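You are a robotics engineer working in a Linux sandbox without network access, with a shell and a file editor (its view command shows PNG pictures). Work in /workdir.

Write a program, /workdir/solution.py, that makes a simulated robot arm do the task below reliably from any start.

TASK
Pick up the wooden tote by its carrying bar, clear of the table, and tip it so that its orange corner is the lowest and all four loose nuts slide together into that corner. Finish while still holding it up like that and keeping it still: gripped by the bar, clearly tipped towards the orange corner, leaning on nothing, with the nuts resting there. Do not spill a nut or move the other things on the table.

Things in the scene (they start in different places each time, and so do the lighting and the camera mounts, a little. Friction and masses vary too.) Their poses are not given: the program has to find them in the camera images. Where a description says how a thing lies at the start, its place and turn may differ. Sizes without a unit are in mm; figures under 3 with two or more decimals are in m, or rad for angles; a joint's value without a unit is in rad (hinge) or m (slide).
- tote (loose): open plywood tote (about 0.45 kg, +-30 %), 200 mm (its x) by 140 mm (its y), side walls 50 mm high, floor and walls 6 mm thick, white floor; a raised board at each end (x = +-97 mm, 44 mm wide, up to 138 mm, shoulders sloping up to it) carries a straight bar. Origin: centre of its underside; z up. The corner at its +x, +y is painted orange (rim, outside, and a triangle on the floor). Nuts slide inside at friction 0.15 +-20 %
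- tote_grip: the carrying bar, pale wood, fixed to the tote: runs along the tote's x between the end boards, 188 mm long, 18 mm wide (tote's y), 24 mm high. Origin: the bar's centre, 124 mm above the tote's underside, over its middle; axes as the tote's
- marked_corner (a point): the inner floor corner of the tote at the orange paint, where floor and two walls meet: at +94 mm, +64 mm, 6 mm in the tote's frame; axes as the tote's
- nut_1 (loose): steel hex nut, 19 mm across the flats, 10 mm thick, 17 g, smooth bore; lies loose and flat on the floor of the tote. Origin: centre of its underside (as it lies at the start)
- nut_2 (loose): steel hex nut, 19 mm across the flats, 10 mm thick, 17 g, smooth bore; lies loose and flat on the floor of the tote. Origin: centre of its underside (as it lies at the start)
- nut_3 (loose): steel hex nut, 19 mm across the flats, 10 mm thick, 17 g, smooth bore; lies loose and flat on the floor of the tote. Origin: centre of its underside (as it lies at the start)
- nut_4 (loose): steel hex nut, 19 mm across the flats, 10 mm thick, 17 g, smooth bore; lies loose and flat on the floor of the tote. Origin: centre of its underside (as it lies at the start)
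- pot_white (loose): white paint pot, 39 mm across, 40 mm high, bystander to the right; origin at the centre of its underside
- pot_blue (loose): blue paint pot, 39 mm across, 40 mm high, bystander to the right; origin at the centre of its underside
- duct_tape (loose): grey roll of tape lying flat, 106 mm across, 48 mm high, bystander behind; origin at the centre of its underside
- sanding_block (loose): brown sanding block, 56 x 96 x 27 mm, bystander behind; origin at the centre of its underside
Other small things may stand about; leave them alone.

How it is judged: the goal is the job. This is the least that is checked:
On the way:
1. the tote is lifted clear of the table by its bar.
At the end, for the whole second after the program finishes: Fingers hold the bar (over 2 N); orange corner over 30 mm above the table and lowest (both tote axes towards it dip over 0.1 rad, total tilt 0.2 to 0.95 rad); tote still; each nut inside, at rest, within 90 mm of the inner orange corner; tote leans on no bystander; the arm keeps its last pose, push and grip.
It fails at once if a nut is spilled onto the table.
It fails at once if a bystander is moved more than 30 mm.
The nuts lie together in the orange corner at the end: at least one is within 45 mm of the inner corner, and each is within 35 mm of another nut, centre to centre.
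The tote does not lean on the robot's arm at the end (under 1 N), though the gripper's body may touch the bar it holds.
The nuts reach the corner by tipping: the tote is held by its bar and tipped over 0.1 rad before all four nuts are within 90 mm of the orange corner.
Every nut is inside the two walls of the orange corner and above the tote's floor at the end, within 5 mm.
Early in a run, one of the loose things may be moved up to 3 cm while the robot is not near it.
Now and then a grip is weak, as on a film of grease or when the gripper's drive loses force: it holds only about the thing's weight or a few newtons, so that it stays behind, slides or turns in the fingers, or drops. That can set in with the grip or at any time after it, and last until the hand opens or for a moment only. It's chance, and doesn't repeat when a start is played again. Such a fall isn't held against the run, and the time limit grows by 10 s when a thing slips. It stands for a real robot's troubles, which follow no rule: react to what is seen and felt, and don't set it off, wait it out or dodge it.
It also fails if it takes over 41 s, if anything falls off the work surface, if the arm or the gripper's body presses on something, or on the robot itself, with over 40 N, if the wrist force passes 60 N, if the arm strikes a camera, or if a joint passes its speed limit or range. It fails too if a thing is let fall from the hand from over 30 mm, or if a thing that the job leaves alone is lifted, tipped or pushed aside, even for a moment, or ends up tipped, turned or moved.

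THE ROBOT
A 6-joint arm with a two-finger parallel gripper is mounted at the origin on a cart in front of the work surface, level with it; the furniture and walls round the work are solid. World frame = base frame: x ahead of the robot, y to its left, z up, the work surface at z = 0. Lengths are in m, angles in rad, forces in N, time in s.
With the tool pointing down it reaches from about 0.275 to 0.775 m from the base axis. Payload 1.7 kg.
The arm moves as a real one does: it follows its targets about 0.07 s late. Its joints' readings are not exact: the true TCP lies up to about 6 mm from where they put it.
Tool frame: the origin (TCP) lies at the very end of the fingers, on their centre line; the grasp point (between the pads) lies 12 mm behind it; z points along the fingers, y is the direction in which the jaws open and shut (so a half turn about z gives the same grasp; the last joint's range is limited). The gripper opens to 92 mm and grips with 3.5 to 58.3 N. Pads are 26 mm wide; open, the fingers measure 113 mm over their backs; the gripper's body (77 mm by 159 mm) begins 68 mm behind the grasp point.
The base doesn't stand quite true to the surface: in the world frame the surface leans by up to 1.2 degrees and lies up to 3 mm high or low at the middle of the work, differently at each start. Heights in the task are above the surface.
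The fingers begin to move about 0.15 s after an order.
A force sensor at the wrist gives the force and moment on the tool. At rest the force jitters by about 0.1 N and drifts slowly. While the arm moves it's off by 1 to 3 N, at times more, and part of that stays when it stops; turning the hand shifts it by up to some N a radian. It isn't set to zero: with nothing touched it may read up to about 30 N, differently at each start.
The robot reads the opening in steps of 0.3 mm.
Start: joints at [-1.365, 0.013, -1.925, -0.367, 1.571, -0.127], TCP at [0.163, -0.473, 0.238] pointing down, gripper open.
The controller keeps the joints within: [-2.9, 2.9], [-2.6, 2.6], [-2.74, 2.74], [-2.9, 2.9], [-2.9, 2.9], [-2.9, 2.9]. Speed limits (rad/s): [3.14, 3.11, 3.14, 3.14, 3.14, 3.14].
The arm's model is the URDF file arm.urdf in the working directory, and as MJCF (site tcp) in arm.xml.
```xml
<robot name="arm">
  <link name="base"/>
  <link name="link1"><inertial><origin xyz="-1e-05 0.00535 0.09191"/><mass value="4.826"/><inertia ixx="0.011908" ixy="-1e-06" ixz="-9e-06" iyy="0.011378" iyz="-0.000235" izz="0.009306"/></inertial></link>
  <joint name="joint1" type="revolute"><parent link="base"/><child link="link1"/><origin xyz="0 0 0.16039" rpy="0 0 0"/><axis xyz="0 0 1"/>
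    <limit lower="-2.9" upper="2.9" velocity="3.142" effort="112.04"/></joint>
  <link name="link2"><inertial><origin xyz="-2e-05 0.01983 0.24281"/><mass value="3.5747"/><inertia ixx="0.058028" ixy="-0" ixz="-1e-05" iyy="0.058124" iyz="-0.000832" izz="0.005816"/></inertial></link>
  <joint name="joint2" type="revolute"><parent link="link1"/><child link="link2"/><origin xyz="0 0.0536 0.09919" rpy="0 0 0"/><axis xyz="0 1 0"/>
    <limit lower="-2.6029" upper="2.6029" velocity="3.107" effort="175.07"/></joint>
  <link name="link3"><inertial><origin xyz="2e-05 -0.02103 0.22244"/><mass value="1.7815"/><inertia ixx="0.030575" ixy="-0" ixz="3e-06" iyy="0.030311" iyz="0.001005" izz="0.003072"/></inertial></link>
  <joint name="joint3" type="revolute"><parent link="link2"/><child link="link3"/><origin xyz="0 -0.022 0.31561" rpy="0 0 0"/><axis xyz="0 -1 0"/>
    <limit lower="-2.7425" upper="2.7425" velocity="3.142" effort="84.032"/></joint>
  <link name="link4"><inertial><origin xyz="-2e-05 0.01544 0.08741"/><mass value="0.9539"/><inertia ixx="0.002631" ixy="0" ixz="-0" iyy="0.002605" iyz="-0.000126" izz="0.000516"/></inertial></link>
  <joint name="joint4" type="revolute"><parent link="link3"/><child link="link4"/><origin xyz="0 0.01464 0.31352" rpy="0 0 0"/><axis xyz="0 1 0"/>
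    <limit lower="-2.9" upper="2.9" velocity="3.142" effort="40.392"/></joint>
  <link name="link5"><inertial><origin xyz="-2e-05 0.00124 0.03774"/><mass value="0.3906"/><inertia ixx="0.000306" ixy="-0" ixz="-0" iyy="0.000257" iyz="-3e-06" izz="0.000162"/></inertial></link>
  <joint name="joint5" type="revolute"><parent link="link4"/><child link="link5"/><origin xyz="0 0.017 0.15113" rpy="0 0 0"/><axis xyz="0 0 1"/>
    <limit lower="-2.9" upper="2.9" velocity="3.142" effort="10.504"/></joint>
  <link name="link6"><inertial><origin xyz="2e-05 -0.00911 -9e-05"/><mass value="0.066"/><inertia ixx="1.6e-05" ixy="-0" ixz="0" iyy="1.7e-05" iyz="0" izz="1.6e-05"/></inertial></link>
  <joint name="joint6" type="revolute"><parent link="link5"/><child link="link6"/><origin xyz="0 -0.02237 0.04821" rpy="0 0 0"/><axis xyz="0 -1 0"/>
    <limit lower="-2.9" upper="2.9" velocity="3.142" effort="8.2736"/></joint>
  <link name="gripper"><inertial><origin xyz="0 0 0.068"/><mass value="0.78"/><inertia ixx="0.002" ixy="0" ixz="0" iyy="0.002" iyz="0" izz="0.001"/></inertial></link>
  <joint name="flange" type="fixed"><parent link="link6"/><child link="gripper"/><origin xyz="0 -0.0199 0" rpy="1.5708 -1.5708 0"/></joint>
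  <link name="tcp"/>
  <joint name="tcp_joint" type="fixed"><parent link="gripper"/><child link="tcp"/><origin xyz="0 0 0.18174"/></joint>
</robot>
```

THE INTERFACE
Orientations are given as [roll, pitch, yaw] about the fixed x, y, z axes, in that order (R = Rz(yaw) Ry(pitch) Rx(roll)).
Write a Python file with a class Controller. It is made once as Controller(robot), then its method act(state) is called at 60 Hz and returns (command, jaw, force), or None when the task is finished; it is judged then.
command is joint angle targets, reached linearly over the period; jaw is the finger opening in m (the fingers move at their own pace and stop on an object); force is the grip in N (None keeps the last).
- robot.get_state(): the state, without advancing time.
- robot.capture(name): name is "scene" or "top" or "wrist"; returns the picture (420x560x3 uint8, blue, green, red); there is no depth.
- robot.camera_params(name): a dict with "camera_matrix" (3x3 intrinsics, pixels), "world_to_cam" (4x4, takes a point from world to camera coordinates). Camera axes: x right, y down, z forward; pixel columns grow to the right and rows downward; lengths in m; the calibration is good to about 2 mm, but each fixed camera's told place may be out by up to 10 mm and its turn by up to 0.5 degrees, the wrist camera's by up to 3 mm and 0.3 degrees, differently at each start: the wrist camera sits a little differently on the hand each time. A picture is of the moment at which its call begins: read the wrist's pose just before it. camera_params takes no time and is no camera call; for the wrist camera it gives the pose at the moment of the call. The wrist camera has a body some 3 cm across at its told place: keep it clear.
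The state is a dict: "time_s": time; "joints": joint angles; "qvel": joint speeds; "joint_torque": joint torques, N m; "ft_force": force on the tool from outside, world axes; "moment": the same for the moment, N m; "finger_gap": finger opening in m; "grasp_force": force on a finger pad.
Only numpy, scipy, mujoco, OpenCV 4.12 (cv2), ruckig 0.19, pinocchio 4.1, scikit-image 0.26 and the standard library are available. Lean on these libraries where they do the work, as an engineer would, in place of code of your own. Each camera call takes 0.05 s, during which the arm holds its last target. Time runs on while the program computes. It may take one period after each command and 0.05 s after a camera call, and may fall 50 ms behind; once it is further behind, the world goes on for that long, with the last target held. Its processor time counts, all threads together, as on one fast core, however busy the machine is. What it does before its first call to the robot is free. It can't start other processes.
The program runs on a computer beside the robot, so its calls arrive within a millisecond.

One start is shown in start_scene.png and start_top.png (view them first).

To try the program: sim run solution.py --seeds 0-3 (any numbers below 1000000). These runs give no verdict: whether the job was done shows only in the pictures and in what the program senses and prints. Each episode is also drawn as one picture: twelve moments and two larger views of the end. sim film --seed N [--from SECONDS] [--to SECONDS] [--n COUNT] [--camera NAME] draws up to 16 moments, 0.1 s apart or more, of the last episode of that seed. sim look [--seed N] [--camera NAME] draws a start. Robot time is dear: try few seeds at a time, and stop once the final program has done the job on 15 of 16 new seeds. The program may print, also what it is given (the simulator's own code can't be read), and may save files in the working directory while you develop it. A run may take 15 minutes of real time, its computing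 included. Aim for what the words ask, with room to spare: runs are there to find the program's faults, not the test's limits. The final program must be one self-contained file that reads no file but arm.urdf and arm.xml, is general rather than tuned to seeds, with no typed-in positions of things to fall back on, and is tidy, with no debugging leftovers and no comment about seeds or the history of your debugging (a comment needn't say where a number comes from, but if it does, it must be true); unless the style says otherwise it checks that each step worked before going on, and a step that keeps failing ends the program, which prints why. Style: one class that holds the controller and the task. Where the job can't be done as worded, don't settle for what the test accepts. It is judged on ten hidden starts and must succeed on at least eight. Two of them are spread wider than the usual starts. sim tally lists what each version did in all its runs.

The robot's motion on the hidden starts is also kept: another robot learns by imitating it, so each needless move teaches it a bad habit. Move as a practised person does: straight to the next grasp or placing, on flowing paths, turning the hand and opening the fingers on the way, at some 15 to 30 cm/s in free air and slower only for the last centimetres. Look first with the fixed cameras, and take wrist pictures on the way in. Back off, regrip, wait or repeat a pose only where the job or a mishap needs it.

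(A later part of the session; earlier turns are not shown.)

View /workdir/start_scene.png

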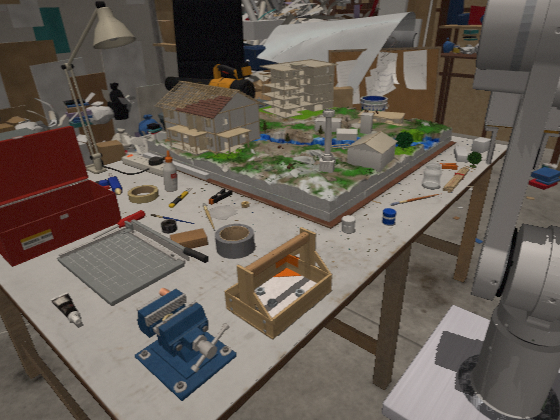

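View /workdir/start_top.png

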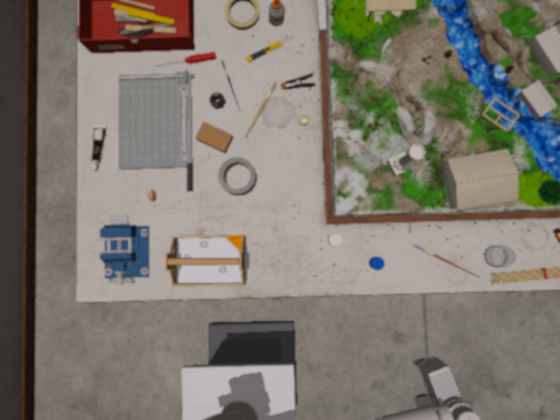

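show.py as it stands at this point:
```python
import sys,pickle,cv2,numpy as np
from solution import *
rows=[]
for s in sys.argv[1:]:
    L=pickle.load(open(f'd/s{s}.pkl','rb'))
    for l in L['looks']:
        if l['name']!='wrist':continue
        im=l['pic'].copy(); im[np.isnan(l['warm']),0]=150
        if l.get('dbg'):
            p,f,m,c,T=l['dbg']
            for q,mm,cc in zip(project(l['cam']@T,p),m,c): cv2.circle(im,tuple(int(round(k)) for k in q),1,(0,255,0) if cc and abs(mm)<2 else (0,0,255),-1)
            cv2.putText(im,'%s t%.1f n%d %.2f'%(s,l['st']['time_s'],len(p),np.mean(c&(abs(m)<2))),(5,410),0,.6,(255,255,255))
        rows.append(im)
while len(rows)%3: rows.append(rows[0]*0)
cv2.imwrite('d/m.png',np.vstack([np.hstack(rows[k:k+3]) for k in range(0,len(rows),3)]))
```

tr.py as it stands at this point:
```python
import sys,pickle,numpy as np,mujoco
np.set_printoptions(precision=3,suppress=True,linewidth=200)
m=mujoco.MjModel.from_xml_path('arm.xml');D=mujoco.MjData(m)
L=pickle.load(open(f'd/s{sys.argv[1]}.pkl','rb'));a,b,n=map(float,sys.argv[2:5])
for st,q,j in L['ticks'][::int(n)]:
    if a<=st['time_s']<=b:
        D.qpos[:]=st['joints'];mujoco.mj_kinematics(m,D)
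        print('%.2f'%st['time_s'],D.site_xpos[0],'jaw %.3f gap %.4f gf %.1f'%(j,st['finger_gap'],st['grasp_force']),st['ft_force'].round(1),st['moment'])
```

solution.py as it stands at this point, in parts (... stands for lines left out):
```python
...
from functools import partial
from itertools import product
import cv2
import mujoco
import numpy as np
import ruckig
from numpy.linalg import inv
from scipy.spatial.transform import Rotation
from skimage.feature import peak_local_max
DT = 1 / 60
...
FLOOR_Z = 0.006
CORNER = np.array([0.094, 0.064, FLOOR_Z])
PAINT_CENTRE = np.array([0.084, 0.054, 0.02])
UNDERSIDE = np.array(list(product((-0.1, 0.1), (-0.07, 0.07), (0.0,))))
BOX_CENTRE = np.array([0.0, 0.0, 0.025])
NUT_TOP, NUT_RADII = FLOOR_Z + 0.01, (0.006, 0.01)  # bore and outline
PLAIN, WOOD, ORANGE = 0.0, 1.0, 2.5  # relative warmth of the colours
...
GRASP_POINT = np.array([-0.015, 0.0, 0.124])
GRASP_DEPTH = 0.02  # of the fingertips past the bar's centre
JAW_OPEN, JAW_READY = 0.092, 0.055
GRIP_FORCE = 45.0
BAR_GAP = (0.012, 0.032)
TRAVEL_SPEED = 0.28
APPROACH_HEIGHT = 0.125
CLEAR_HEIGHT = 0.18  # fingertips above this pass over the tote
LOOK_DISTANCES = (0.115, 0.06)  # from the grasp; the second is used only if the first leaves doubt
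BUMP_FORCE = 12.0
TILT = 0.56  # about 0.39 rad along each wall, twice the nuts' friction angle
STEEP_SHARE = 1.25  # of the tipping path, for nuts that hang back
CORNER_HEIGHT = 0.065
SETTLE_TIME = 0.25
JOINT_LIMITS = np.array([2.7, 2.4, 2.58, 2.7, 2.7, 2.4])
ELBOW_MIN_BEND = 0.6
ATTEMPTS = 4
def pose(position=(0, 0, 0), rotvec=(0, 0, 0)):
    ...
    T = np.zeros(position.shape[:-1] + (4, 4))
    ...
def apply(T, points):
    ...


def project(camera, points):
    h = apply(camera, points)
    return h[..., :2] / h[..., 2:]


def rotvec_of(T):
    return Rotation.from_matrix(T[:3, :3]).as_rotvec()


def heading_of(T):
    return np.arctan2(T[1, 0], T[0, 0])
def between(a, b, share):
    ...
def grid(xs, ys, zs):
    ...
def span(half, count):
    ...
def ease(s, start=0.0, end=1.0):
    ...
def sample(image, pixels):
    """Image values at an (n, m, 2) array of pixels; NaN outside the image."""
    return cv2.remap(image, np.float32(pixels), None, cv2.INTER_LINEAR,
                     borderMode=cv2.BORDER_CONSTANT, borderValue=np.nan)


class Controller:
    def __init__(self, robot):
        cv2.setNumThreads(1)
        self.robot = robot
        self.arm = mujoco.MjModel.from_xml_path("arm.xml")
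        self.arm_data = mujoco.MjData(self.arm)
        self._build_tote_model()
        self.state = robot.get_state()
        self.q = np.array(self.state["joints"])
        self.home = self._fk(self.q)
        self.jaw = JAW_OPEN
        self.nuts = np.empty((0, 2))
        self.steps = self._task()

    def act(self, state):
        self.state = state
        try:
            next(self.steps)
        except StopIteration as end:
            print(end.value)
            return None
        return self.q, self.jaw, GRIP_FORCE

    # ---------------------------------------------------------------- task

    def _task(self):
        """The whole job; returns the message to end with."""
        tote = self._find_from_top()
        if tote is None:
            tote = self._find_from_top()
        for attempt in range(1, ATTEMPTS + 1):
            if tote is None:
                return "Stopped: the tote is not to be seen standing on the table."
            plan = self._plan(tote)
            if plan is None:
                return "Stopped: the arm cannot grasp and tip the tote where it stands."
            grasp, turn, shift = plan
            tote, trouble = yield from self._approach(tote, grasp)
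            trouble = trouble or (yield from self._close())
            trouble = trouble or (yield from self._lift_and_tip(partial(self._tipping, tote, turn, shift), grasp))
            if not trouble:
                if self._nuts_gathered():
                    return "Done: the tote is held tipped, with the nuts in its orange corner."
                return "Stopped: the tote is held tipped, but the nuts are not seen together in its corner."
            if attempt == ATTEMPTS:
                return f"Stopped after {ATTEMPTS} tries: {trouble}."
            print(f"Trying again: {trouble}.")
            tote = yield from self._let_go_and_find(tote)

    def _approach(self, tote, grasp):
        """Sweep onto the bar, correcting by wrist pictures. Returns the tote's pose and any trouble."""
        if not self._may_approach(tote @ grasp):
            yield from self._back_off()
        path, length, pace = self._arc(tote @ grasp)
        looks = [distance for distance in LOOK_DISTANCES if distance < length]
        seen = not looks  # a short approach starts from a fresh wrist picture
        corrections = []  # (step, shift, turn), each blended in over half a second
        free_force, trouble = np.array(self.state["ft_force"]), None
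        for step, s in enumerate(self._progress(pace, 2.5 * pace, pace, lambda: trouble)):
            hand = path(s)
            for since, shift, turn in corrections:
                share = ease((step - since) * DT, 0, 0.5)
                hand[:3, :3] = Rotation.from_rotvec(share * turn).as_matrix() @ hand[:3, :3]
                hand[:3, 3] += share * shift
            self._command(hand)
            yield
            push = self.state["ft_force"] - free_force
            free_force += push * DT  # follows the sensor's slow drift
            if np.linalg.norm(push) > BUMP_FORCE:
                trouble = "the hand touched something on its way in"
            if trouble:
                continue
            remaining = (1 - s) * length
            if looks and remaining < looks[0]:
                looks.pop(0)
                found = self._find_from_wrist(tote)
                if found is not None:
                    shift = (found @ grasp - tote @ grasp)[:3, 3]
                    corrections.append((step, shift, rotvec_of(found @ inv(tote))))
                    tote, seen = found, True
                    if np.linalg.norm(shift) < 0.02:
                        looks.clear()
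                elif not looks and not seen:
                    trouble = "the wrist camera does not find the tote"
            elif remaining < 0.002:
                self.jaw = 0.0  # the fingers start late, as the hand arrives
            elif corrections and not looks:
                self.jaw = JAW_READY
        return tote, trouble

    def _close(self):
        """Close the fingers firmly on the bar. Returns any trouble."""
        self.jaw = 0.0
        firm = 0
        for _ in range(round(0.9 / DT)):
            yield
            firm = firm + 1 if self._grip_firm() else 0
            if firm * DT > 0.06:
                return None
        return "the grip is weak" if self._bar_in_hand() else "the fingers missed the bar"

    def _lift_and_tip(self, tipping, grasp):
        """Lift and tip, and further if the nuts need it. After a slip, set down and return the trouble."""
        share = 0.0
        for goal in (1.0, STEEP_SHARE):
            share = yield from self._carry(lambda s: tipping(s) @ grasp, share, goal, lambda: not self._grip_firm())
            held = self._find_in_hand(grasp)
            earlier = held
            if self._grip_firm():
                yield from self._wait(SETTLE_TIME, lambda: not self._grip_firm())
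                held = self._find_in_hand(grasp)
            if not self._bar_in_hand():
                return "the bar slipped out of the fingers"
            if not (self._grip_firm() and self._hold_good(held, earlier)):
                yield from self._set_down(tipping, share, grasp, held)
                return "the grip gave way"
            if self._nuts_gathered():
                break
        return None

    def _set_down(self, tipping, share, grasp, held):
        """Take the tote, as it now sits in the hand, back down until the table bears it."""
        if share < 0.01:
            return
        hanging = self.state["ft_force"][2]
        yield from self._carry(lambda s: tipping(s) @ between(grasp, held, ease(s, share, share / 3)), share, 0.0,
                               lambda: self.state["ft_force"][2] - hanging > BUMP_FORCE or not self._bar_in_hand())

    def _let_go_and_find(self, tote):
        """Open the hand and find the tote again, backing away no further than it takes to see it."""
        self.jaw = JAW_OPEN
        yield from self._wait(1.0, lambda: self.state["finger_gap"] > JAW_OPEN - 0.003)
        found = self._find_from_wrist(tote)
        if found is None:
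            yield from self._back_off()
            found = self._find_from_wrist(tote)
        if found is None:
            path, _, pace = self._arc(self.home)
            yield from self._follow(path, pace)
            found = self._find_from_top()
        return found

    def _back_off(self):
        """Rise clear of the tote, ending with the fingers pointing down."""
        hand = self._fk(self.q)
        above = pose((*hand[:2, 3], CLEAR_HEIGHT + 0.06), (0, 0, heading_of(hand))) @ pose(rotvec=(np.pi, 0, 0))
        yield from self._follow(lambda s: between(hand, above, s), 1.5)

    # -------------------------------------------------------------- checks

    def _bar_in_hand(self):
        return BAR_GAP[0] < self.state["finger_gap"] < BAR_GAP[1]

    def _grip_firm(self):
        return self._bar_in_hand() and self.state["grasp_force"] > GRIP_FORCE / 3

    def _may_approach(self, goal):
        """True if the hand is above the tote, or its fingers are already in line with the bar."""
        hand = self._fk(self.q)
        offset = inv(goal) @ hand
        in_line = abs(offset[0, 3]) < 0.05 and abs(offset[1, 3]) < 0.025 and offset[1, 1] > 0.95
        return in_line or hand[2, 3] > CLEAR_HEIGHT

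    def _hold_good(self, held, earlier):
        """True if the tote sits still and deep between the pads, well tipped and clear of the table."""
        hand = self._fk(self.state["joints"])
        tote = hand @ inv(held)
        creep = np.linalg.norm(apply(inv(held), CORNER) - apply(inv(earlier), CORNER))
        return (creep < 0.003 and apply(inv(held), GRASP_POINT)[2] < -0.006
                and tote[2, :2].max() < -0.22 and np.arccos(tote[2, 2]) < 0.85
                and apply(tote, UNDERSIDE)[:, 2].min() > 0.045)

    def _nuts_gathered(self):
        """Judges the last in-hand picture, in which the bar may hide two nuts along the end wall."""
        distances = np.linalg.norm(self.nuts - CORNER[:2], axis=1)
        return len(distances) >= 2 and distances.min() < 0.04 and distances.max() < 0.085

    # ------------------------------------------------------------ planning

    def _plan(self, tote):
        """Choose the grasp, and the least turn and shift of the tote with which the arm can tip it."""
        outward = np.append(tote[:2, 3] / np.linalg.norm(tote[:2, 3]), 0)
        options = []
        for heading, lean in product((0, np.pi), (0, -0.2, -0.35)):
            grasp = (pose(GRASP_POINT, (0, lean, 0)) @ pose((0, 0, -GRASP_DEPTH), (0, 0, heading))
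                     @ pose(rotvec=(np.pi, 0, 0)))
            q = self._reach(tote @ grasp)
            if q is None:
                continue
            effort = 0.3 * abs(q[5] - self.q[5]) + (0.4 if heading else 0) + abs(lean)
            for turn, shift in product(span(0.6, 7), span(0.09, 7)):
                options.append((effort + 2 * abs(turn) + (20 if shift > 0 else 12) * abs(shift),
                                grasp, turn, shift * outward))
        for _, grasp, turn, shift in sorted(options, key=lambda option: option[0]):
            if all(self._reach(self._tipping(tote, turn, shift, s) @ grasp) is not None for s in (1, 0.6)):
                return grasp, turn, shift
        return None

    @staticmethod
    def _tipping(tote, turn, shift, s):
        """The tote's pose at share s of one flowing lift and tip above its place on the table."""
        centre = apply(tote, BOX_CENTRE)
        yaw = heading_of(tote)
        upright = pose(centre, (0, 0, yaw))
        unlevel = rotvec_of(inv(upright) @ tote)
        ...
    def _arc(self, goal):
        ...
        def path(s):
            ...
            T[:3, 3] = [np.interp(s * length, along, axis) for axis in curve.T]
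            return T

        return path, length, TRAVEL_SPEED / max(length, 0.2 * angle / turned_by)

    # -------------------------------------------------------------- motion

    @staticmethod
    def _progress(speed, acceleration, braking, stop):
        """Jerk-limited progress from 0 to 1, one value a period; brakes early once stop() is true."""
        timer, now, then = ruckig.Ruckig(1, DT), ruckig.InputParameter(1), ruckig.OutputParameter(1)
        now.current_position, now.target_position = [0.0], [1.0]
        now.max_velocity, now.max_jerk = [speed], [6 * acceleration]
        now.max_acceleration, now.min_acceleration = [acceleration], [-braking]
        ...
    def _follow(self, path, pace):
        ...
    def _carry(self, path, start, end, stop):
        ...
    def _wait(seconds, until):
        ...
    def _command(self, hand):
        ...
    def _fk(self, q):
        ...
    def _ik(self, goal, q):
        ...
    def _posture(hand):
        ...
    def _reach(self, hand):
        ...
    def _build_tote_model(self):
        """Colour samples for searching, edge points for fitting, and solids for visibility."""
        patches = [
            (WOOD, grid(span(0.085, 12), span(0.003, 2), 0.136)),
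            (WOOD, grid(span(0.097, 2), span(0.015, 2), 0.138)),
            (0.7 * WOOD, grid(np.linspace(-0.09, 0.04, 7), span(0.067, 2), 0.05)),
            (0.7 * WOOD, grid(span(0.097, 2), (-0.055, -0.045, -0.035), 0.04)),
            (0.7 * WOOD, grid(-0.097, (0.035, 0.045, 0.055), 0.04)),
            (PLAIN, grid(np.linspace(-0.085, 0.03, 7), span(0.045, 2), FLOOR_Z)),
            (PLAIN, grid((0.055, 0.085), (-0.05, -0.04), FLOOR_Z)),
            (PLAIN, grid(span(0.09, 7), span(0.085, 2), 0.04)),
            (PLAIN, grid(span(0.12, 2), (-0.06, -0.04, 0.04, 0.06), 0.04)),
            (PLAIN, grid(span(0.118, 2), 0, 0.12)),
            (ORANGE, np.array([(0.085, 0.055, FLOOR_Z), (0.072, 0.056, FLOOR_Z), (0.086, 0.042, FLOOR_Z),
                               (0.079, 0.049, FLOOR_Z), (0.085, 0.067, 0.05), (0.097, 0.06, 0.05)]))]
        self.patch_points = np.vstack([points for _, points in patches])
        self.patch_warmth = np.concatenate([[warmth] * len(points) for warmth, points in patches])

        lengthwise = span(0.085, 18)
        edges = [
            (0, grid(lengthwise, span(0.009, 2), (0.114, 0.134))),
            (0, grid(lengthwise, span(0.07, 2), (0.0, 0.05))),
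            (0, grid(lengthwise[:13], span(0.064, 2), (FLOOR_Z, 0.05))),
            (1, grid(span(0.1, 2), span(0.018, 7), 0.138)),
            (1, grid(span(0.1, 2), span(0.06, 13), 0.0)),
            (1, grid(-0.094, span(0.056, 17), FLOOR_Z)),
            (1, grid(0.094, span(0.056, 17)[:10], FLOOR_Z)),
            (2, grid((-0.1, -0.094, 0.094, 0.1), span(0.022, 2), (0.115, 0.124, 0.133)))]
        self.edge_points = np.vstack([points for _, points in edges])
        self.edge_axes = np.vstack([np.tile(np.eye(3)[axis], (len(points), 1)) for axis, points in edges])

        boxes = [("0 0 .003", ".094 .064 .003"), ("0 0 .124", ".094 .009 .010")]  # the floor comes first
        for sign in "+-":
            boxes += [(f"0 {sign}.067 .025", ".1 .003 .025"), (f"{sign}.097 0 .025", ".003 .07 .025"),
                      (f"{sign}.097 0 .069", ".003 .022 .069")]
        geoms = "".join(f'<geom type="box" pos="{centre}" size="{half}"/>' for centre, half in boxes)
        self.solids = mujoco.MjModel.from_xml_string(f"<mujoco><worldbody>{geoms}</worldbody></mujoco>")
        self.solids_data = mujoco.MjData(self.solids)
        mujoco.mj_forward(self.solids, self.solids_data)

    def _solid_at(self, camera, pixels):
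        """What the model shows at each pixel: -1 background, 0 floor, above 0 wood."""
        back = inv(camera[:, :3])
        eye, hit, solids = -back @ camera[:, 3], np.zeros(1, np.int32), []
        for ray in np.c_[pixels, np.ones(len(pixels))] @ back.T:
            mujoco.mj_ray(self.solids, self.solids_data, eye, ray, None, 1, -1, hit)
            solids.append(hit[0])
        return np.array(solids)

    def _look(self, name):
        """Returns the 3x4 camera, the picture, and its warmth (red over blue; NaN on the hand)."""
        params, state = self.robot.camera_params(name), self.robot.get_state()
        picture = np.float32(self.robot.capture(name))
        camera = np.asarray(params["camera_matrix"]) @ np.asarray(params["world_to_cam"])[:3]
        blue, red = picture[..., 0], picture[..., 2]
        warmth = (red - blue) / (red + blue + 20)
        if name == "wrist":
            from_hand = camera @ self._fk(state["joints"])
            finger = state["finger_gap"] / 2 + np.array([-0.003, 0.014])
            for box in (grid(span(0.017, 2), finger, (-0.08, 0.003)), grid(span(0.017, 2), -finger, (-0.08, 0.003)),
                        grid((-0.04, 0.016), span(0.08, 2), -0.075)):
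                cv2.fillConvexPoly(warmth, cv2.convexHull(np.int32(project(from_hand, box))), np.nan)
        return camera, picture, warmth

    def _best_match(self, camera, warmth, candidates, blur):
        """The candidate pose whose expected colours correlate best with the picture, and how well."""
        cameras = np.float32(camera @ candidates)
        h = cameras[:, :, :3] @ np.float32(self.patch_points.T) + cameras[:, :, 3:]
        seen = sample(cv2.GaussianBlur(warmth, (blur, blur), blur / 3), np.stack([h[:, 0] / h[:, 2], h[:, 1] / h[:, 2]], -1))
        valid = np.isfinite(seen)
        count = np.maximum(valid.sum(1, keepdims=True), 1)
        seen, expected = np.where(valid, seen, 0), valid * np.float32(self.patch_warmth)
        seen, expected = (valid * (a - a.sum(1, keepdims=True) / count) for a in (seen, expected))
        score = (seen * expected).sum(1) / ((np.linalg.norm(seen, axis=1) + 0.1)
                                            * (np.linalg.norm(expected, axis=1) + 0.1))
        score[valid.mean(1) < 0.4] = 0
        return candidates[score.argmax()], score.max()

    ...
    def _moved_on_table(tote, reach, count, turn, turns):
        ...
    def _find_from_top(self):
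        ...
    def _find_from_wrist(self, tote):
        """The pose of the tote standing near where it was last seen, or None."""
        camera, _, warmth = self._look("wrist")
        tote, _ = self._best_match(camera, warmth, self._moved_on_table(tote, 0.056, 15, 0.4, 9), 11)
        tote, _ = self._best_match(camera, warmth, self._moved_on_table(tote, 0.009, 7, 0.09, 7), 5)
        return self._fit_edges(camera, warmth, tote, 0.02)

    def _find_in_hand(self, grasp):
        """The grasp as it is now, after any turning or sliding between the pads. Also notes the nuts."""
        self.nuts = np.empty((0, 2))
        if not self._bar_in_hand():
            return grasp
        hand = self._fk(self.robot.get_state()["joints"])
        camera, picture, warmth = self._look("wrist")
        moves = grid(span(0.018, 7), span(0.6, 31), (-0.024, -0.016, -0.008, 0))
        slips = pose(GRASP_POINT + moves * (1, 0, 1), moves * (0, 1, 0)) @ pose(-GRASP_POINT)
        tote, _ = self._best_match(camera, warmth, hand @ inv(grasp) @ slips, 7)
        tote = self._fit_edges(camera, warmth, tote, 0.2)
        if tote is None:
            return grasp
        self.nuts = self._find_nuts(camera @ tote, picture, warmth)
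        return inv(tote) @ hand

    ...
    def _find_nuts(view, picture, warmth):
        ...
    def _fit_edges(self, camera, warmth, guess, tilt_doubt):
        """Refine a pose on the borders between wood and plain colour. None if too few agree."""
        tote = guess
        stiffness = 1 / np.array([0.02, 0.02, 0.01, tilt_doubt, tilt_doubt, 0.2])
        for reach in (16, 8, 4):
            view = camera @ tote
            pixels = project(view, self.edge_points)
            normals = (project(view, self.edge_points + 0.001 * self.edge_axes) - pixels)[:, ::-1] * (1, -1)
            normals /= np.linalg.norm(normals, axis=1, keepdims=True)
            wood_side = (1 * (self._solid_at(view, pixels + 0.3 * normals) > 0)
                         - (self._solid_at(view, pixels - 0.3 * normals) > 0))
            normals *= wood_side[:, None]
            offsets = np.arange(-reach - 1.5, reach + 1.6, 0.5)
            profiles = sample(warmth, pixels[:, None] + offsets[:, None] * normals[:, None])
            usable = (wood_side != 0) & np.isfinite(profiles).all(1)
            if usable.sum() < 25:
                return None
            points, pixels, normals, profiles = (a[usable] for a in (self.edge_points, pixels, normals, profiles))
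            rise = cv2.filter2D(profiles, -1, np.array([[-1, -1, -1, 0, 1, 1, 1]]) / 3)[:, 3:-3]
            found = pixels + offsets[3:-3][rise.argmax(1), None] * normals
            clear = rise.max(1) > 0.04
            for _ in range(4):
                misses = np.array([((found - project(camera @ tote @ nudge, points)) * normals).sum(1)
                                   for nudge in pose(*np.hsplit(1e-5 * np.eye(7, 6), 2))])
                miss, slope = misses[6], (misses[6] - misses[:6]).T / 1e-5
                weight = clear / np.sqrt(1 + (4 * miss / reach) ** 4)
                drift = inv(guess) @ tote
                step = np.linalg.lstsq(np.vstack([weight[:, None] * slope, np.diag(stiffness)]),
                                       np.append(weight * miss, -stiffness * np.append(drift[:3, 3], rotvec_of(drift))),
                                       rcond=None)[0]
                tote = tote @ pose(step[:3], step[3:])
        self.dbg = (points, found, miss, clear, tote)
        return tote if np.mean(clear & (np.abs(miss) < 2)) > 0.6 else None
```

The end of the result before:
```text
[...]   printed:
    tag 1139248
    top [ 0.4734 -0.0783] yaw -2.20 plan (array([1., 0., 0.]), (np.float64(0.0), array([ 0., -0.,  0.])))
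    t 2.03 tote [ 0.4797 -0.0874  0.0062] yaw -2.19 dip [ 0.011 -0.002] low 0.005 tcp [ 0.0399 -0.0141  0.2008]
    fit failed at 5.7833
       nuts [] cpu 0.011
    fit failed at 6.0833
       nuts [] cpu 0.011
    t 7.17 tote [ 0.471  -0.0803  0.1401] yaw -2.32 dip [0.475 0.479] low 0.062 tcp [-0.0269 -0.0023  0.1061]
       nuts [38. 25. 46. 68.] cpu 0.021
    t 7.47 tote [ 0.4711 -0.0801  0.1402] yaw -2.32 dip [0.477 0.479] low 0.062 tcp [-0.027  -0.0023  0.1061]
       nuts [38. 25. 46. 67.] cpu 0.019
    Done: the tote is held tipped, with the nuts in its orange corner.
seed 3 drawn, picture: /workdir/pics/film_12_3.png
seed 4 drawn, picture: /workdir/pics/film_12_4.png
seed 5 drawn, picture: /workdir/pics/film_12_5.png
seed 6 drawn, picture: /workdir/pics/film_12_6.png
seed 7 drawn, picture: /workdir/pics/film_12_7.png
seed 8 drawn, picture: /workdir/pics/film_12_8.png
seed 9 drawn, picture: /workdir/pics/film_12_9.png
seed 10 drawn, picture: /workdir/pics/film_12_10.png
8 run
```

```bash
cd /workdir; python3 show.py 4 8 10; python3 tr.py 9 3.1 6.6 4
```

View /workdir/d/m.png

```text
3.10 [ 0.53  -0.129  0.124] jaw 0.055 gap 0.0549 gf 0.0 [-4.  -1.6 -4.5] [ 0.122 -0.061 -0.042]
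3.17 [ 0.53  -0.129  0.119] jaw 0.055 gap 0.0549 gf 0.0 [-3.8 -1.7 -4.9] [ 0.128 -0.067 -0.04 ]
3.23 [ 0.53  -0.129  0.115] jaw 0.055 gap 0.0549 gf 0.0 [-3.6 -1.5 -4.4] [ 0.118 -0.064 -0.047]
3.30 [ 0.53  -0.129  0.112] jaw 0.000 gap 0.0549 gf 0.0 [-3.6 -1.7 -4.4] [ 0.134 -0.074 -0.048]
3.37 [ 0.53  -0.129  0.11 ] jaw 0.000 gap 0.0549 gf 0.0 [-4.  -1.7 -4.4] [ 0.129 -0.073 -0.047]
3.43 [ 0.53  -0.129  0.11 ] jaw 0.000 gap 0.0521 gf 0.0 [-3.9 -2.2 -4.8] [ 0.13  -0.069 -0.039]
3.50 [ 0.53  -0.129  0.11 ] jaw 0.000 gap 0.0386 gf 0.0 [-3.7 -2.  -4.4] [ 0.129 -0.075 -0.045]
3.57 [ 0.53  -0.129  0.11 ] jaw 0.000 gap 0.0218 gf 0.0 [-3.7 -2.1 -4.6] [ 0.133 -0.069 -0.045]
3.63 [ 0.53  -0.129  0.11 ] jaw 0.000 gap 0.0179 gf 45.0 [-3.  -1.7 -6.2] [ 0.148 -0.136 -0.043]
3.70 [ 0.53  -0.129  0.11 ] jaw 0.000 gap 0.0179 gf 45.0 [-3.1 -1.5 -4.6] [ 0.201 -0.137 -0.046]
3.77 [ 0.53  -0.129  0.11 ] jaw 0.000 gap 0.0179 gf 36.2 [-3.7 -1.8 -4.2] [ 0.129  0.002 -0.122]
3.83 [ 0.53  -0.129  0.11 ] jaw 0.000 gap 0.0179 gf 22.5 [-1.6 -2.2 -2.3] [ 0.074 -0.349 -0.09 ]
3.90 [ 0.528 -0.128  0.11 ] jaw 0.000 gap 0.0179 gf 21.9 [-2.9 -2.1 -7.1] [ 0.109 -0.232 -0.051]
3.97 [ 0.527 -0.128  0.113] jaw 0.000 gap 0.0179 gf 21.9 [-3.3 -1.7 -7.9] [ 0.167 -0.297 -0.052]
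4.03 [ 0.527 -0.128  0.12 ] jaw 0.000 gap 0.0179 gf 21.9 [-5.1 -1.7 -6.6] [ 0.111 -0.    -0.041]
4.10 [ 0.528 -0.128  0.129] jaw 0.000 gap 0.0179 gf 21.9 [-4.7 -2.5 -7. ] [ 0.115  0.051 -0.04 ]
4.17 [ 0.528 -0.128  0.138] jaw 0.000 gap 0.0174 gf 21.8 [-4.7 -2.  -5.5] [ 0.097  0.09  -0.047]
4.23 [ 0.529 -0.129  0.147] jaw 0.000 gap 0.0049 gf 0.0 [-3.3 -1.7 -3.9] [ 0.122 -0.072 -0.04 ]
4.30 [ 0.53  -0.129  0.156] jaw 0.000 gap 0.0013 gf 0.0 [-4.  -1.9 -3.5] [ 0.116 -0.069 -0.052]
4.37 [ 0.53  -0.129  0.161] jaw 0.000 gap 0.0005 gf 0.0 [-3.7 -1.3 -3.9] [ 0.117 -0.067 -0.047]
4.43 [ 0.53  -0.129  0.163] jaw 0.092 gap 0.0005 gf 0.0 [-4.2 -1.3 -4.1] [ 0.127 -0.062 -0.051]
4.50 [ 0.53  -0.129  0.162] jaw 0.092 gap 0.0005 gf 0.0 [-4.2 -1.8 -4.3] [ 0.126 -0.07  -0.05 ]
4.57 [ 0.53  -0.129  0.162] jaw 0.092 gap 0.0005 gf 0.0 [-4.  -1.9 -4.5] [ 0.129 -0.068 -0.049]
4.63 [ 0.53  -0.129  0.162] jaw 0.092 gap 0.0096 gf 0.0 [-3.9 -2.  -4.6] [ 0.12  -0.057 -0.053]
4.70 [ 0.53  -0.129  0.162] jaw 0.092 gap 0.0251 gf 0.0 [-3.9 -1.8 -4.5] [ 0.126 -0.063 -0.05 ]
4.77 [ 0.53  -0.129  0.162] jaw 0.092 gap 0.0425 gf 0.0 [-4.  -2.1 -4.4] [ 0.127 -0.066 -0.046]
4.83 [ 0.53  -0.129  0.162] jaw 0.092 gap 0.0601 gf 0.0 [-4.  -1.9 -4.3] [ 0.128 -0.061 -0.05 ]
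4.90 [ 0.53  -0.129  0.162] jaw 0.092 gap 0.0780 gf 0.0 [-4.  -1.7 -4.4] [ 0.126 -0.059 -0.047]
4.97 [ 0.53  -0.129  0.162] jaw 0.092 gap 0.0886 gf 0.0 [-3.9 -1.9 -4.3] [ 0.127 -0.066 -0.049]
5.08 [ 0.53  -0.129  0.162] jaw 0.092 gap 0.0917 gf 0.0 [-4.2 -1.8 -4.4] [ 0.126 -0.061 -0.047]
5.15 [ 0.53  -0.129  0.162] jaw 0.092 gap 0.0919 gf 0.0 [-4.2 -1.8 -4. ] [ 0.122 -0.059 -0.047]
5.22 [ 0.53  -0.129  0.161] jaw 0.092 gap 0.0919 gf 0.0 [-3.8 -1.7 -4.1] [ 0.13  -0.044 -0.045]
5.28 [ 0.53  -0.129  0.159] jaw 0.092 gap 0.0919 gf 0.0 [-3.9 -1.9 -3.7] [ 0.126 -0.074 -0.047]
5.35 [ 0.531 -0.129  0.153] jaw 0.092 gap 0.0919 gf 0.0 [-3.5 -1.6 -4. ] [ 0.119 -0.061 -0.047]
5.42 [ 0.53  -0.128  0.144] jaw 0.092 gap 0.0919 gf 0.0 [-3.1 -1.7 -4. ] [ 0.12  -0.066 -0.045]
5.48 [ 0.53  -0.128  0.134] jaw 0.092 gap 0.0919 gf 0.0 [-4.1 -1.9 -4.6] [ 0.121 -0.075 -0.047]
5.55 [ 0.53  -0.128  0.126] jaw 0.092 gap 0.0919 gf 0.0 [-3.1 -1.7 -4.1] [ 0.12  -0.077 -0.047]
5.62 [ 0.529 -0.127  0.119] jaw 0.092 gap 0.0919 gf 0.0 [-3.6 -1.9 -4.6] [ 0.122 -0.072 -0.053]
5.68 [ 0.529 -0.127  0.114] jaw 0.092 gap 0.0919 gf 0.0 [-3.5 -2.4 -4.7] [ 0.124 -0.066 -0.041]
5.75 [ 0.529 -0.128  0.111] jaw 0.000 gap 0.0919 gf 0.0 [-3.6 -2.1 -4.3] [ 0.126 -0.08  -0.043]
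5.82 [ 0.53  -0.128  0.109] jaw 0.000 gap 0.0919 gf 0.0 [-3.6 -2.  -4.6] [ 0.123 -0.071 -0.045]
5.88 [ 0.53  -0.129  0.109] jaw 0.000 gap 0.0919 gf 0.0 [-4.  -1.7 -4.7] [ 0.123 -0.073 -0.047]
5.95 [ 0.53  -0.129  0.109] jaw 0.000 gap 0.0829 gf 0.0 [-3.9 -1.8 -4.2] [ 0.118 -0.075 -0.046]
6.02 [ 0.53  -0.129  0.109] jaw 0.000 gap 0.0673 gf 0.0 [-3.8 -1.5 -4.2] [ 0.119 -0.066 -0.055]
6.08 [ 0.53  -0.13   0.109] jaw 0.000 gap 0.0500 gf 0.0 [-4.  -1.9 -4.3] [ 0.12  -0.078 -0.049]
6.15 [ 0.53  -0.13   0.109] jaw 0.000 gap 0.0324 gf 0.0 [-4.  -1.7 -4.3] [ 0.122 -0.074 -0.052]
6.22 [ 0.53  -0.13   0.109] jaw 0.000 gap 0.0179 gf 45.1 [ 2.5 -1.9 -6.2] [ 0.156 -1.273  0.046]
6.28 [ 0.53  -0.129  0.108] jaw 0.000 gap 0.0179 gf 45.0 [-3.1 -2.  -5. ] [ 0.043 -0.302 -0.045]
6.35 [ 0.53  -0.13   0.108] jaw 0.000 gap 0.0179 gf 45.0 [-3.2 -2.2 -4.9] [ 0.065 -0.282 -0.037]
6.42 [ 0.53  -0.13   0.108] jaw 0.000 gap 0.0179 gf 45.0 [-3.4 -2.1 -4.9] [ 0.062 -0.285 -0.047]
6.48 [ 0.529 -0.129  0.108] jaw 0.000 gap 0.0179 gf 45.0 [-2.2 -2.5 -7.6] [-0.008 -0.458 -0.049]
6.55 [ 0.527 -0.129  0.109] jaw 0.000 gap 0.0179 gf 45.0 [ -3.8  -2.  -11.2] [-0.119 -0.11  -0.04 ]
```

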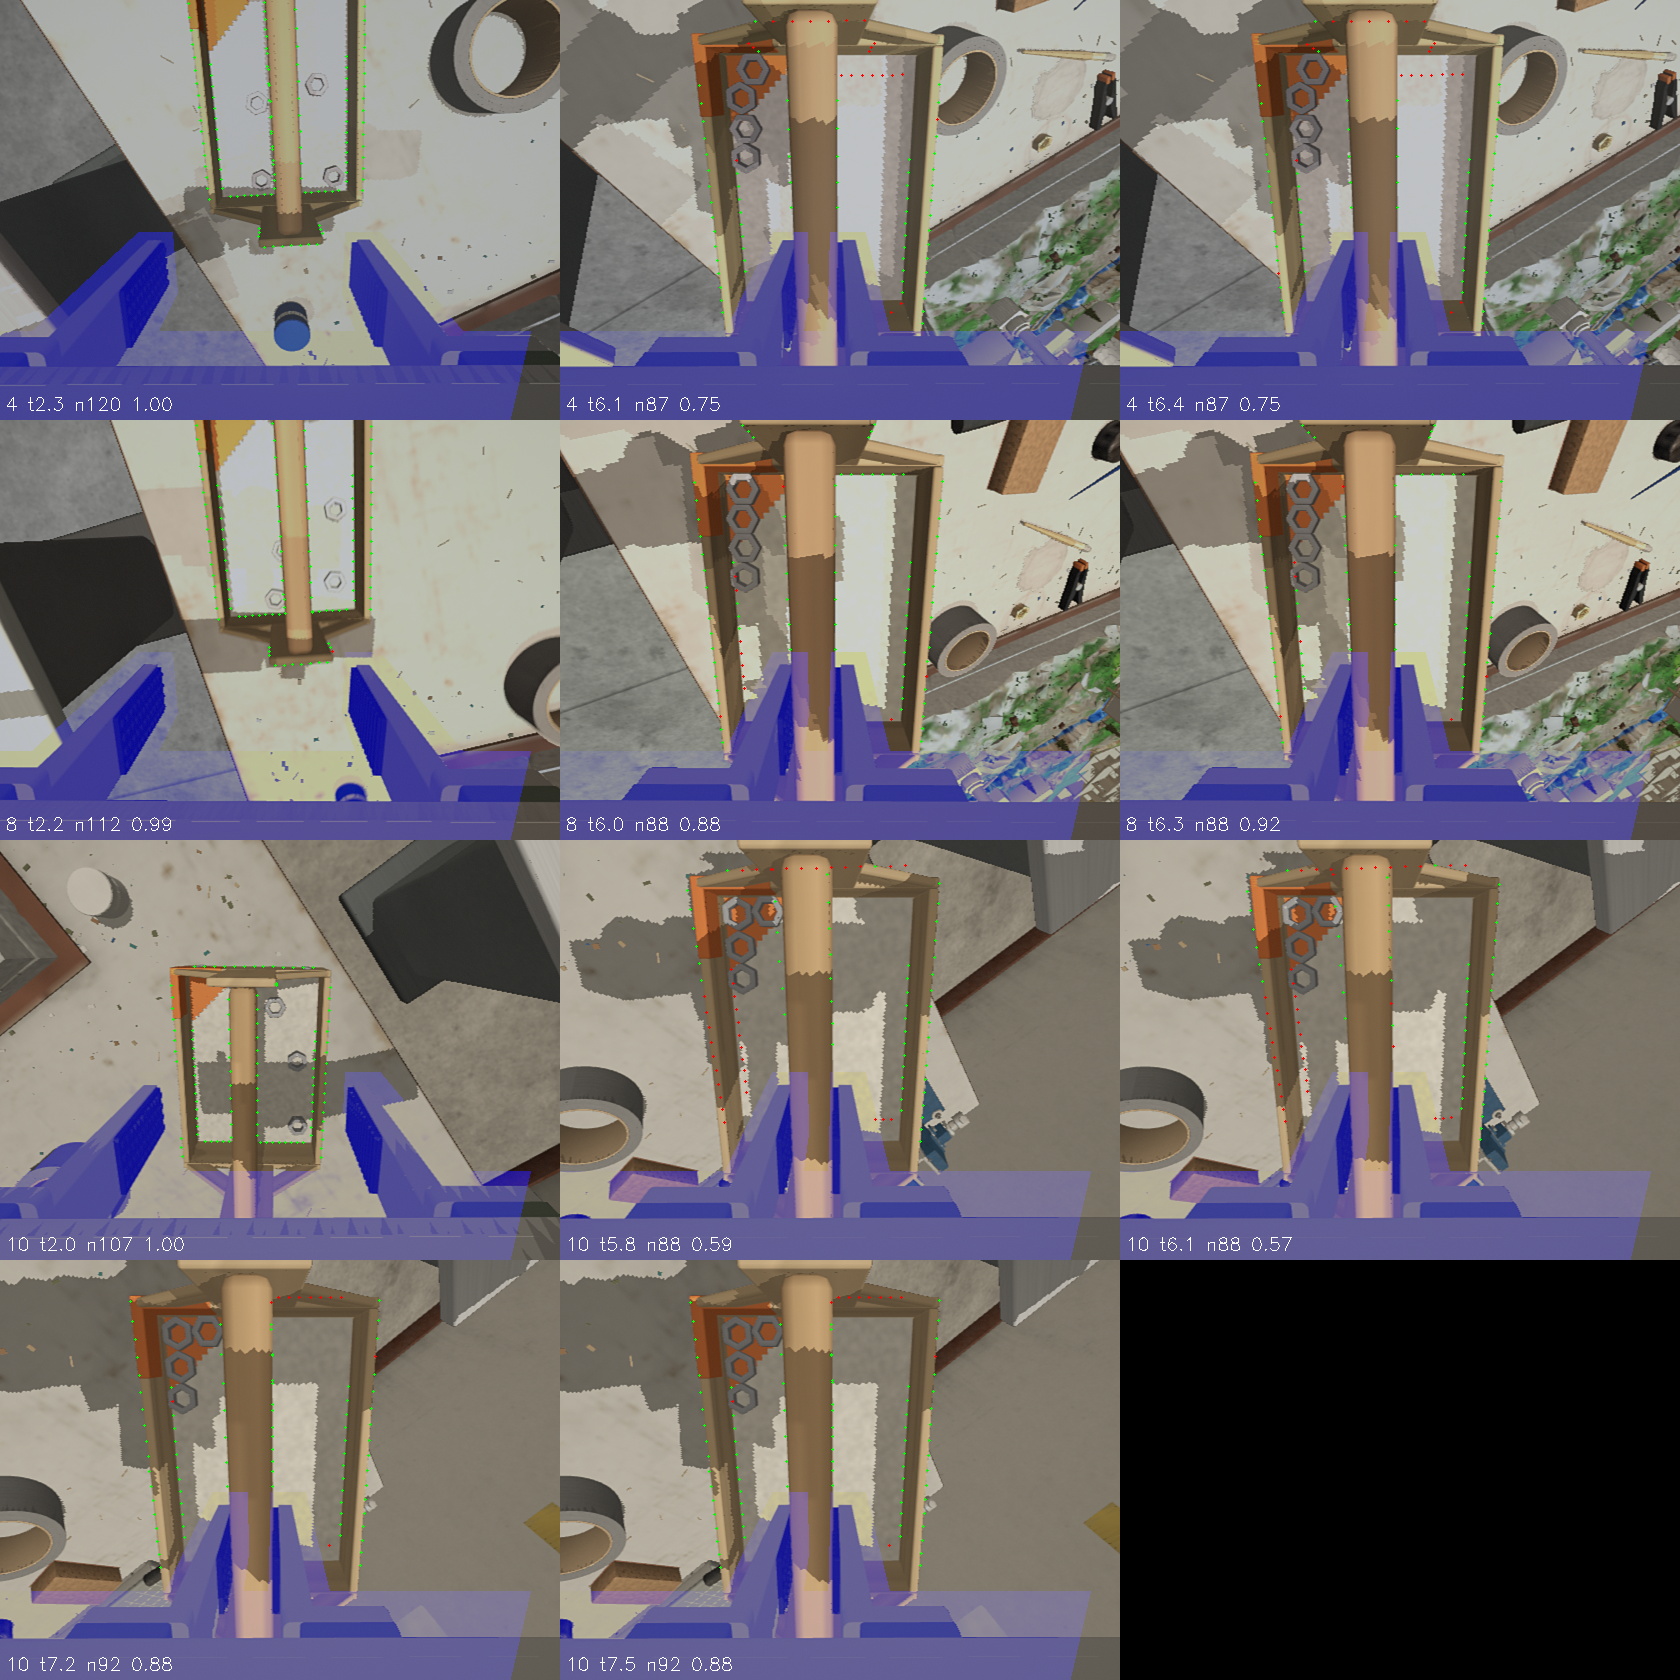

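```bash
cd /workdir; cat > ed.py <<'E'
s=open('solution.py').read()
def R(a,b):
    global s
    assert a in s,a
    s=s.replace(a,b)
R("""            (0.7 * WOOD, grid(span(0.097, 2), (-0.055, -0.045, -0.035), 0.04)),
            (0.7 * WOOD, grid(-0.097, (0.035, 0.045, 0.055), 0.04)),
""","")
a=s.index("        moves = grid(span(0.018, 7)"); b=s.index("        if tote is None:\n            return grasp")
s=s[:a]+'''        tote = hand @ inv(grasp)
        for moves, blur in ((grid(span(0.02, 9), span(0.6, 41), np.linspace(-0.024, 0, 5)), 7),
                            (grid(span(0.006, 5), span(0.06, 9), span(0.006, 5)), 5)):
            slips = pose(GRASP_POINT + moves * (1, 0, 1), moves * (0, 1, 0)) @ pose(-GRASP_POINT)
            tote = tote @ self._best_outline(camera @ tote, warmth, slips, blur)
        tote = self._fit_edges(camera, warmth, tote, 0.2)
'''+s[b:]
R('''        cameras = np.float32(camera @ candidates)
        h = cameras[:, :, :3] @ np.float32(self.patch_points.T) + cameras[:, :, 3:]
        seen = sample(cv2.GaussianBlur(warmth, (blur, blur), blur / 3), np.stack([h[:, 0] / h[:, 2], h[:, 1] / h[:, 2]], -1))
''','''        smooth = cv2.GaussianBlur(warmth, (blur, blur), blur / 3)
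        seen = sample(smooth, project_many(camera @ candidates, self.patch_points))
''')
R("def rotvec_of",'''def project_many(cameras, points):
    h = np.float32(cameras[:, :, :3]) @ np.float32(points.T) + np.float32(cameras[:, :, 3:])
    return np.stack([h[:, 0] / h[:, 2], h[:, 1] / h[:, 2]], -1)


def rotvec_of''')
a=s.index("            view = camera @ tote\n"); b=s.index("            offsets = np.arange")
s=s[:a]+"            points, pixels, normals = self._outline(camera @ tote)\n"+s[b:]
R("(wood_side != 0) & np.isfinite","np.isfinite")
R("(self.edge_points, pixels, normals, profiles)","(points, pixels, normals, profiles)")
R("    def _look(",'''    def _outline(self, view):
        """The edge points that part wood from plain colour in a view, their pixels, and normals into the wood."""
        pixels = project(view, self.edge_points)
        normals = (project(view, self.edge_points + 0.001 * self.edge_axes) - pixels)[:, ::-1] * (1, -1)
        normals /= np.linalg.norm(normals, axis=1, keepdims=True)
        side = 1 * self._wood_at(view, pixels + 0.3 * normals) - self._wood_at(view, pixels - 0.3 * normals)
        return (a[side != 0] for a in (self.edge_points, pixels, normals * side[:, None]))

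    def _look(''')
R("def _solid_at","def _wood_at")
R('"""What the model shows at each pixel: -1 background, 0 floor, above 0 wood."""','"""Whether the model shows wood, rather than floor or background, at each pixel."""')
R("return np.array(solids)","return np.array(solids) > 0")
R("    @staticmethod\n    def _moved_on_table",'''    def _best_outline(self, view, warmth, moves, blur):
        """The move of the tote that puts most of its outline on steps in warmth."""
        points, _, normals = self._outline(view)
        smooth = cv2.GaussianBlur(warmth, (blur, blur), blur / 3)
        pixels, across = project_many(view @ moves, points), np.float32(0.7 * blur * normals)
        rise = sample(smooth, pixels + across) - sample(smooth, pixels - across)
        score = np.nansum(np.clip(rise, -0.12, 0.12), 1) / (np.isfinite(rise).sum(1) + 20)
        return moves[score.argmax()]

    @staticmethod
    def _moved_on_table''')
R("tote, 0.02)","tote, 0.01)")
R("grid((-0.04, 0.016), span(0.08, 2), -0.075)","grid((-0.04, 0.013), span(0.12, 2), -0.075)")
open('solution.py','w').write(s)
E
python3 ed.py
cat > off.py <<'E'
import sys,pickle,time,glob,cv2,numpy as np
from solution import *
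np.set_printoptions(precision=2,suppress=True,linewidth=200)
class Rb:
    def get_state(s): return s.l['st']
    def camera_params(s,n): return dict(camera_matrix=np.eye(3),world_to_cam=s.l['cam'])
    def capture(s,n): return s.l['pic']
rng=np.random.default_rng(0);ims=[]
for sd in sys.argv[1:]:
    L=pickle.load(open(f'd/s{sd}.pkl','rb'));r=Rb();r.l=L['looks'][-1];c=Controller(r);g=L['plan'][0]
    t=time.process_time();h=c._find_in_hand(g);t=time.process_time()-t;sc,fl,rg=c.sc
    pk=peak_local_max(sc,min_distance=10,exclude_border=12,num_peaks=6)
    im=np.uint8(np.nan_to_num(np.exp(fl)-20));im=cv2.resize(im,None,fx=2,fy=2)
    for n in c.nuts: cv2.circle(im,(int((n[0]+.1)*2000),int((n[1]+.07)*2000)),3,(0,255,0),-1)
    ims.append(im);n=len(c.nuts)
    e=[]
    for k in range(10):
        sl=pose(GRASP_POINT+(rng.uniform(-.015,.015),0,rng.uniform(-.02,0)),(0,rng.uniform(-.4,.4),0))@pose(-GRASP_POINT)
        e.append(1000*np.linalg.norm(apply(inv(c._find_in_hand(sl@g)),CORNER)-apply(inv(h),CORNER)))
    r.l=L['looks'][1];T=r.l['fit'];e2=[]
    for k in range(8):
        f=c._find_from_wrist(T@pose((*rng.uniform(-.045,.045,2),rng.uniform(-.008,.008)),(0,0,rng.uniform(-.3,.3))))
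        e2.append(-1 if f is None else 1000*np.linalg.norm(apply(f,GRASP_POINT)-apply(T,GRASP_POINT)))
    print(sd,h[:3,3]*1000,'%.3f'%t,n,sc[pk[:,0],pk[:,1]],np.round(e),np.round(e2))
while len(ims)%4: ims.append(ims[0]*0)
cv2.imwrite('d/m.png',np.vstack([np.hstack(ims[k:k+4]) for k in range(0,len(ims),4)]))
E
python3 off.py 0 1 2 3 4 5 6 7 8 9 10
```

View /workdir/d/m.png

```text
0 [-16.85   0.43 104.79] 0.107 4 [0.8  0.6  0.57 0.54 0.22 0.2 ] [0. 0. 0. 0. 0. 0. 0. 0. 0. 0.] [0. 0. 0. 0. 0. 0. 0. 0.]
1 [-15.95  -2.49 105.07] 0.024 4 [0.69 0.61 0.58 0.5  0.19 0.19] [0. 0. 0. 0. 0. 0. 0. 0. 0. 0.] [0. 0. 0. 0. 0. 0. 0. 0.]
2 [-16.07   0.17 106.37] 0.023 4 [0.61 0.61 0.57 0.54 0.23 0.23] [0. 0. 0. 0. 0. 0. 0. 0. 0. 0.] [0. 1. 0. 1. 0. 1. 0. 1.]
3 [-15.83  -0.51 105.54] 0.025 4 [0.64 0.62 0.59 0.56 0.25 0.22] [0. 0. 0. 0. 0. 0. 0. 0. 0. 0.] [0. 0. 0. 0. 0. 0. 0. 0.]
4 [-16.43  -0.52 104.86] 0.027 4 [0.79 0.69 0.59 0.52 0.21 0.19] [0. 0. 0. 0. 0. 0. 0. 0. 0. 0.] [0. 0. 0. 0. 0. 0. 0. 0.]
5 [-15.82   0.67 105.05] 0.023 4 [0.72 0.64 0.54 0.53 0.24 0.2 ] [0. 1. 0. 0. 1. 1. 0. 0. 1. 1.] [0. 0. 0. 0. 0. 0. 0. 0.]
6 [-16.06   0.72 106.09] 0.024 4 [0.75 0.74 0.63 0.6  0.24 0.23] [0. 0. 0. 0. 0. 0. 0. 0. 0. 0.] [1. 1. 1. 1. 0. 1. 1. 0.]
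7 [-15.54  -0.62 106.45] 0.024 4 [0.64 0.62 0.61 0.59 0.22 0.21] [0. 0. 0. 0. 0. 0. 0. 0. 0. 0.] [1. 0. 0. 0. 1. 1. 1. 1.]
8 [-16.11  -1.31 104.29] 0.024 5 [0.74 0.67 0.58 0.54 0.3  0.24] [0. 0. 0. 0. 0. 0. 0. 0. 0. 0.] [0. 0. 0. 0. 0. 0. 0. 0.]
9 [-16.48   1.16 104.76] 0.025 5 [0.72 0.64 0.57 0.51 0.25 0.23] [0. 0. 0. 0. 0. 0. 0. 0. 0. 0.] [0. 0. 0. 0. 0. 0. 0. 0.]
10 [-14.72  -2.   106.18] 0.025 4 [0.74 0.7  0.65 0.65 0.23 0.2 ] [1. 1. 1. 1. 1. 1. 1. 1. 1. 1.] [0. 0. 0. 0. 0. 0. 0. 0.]
```

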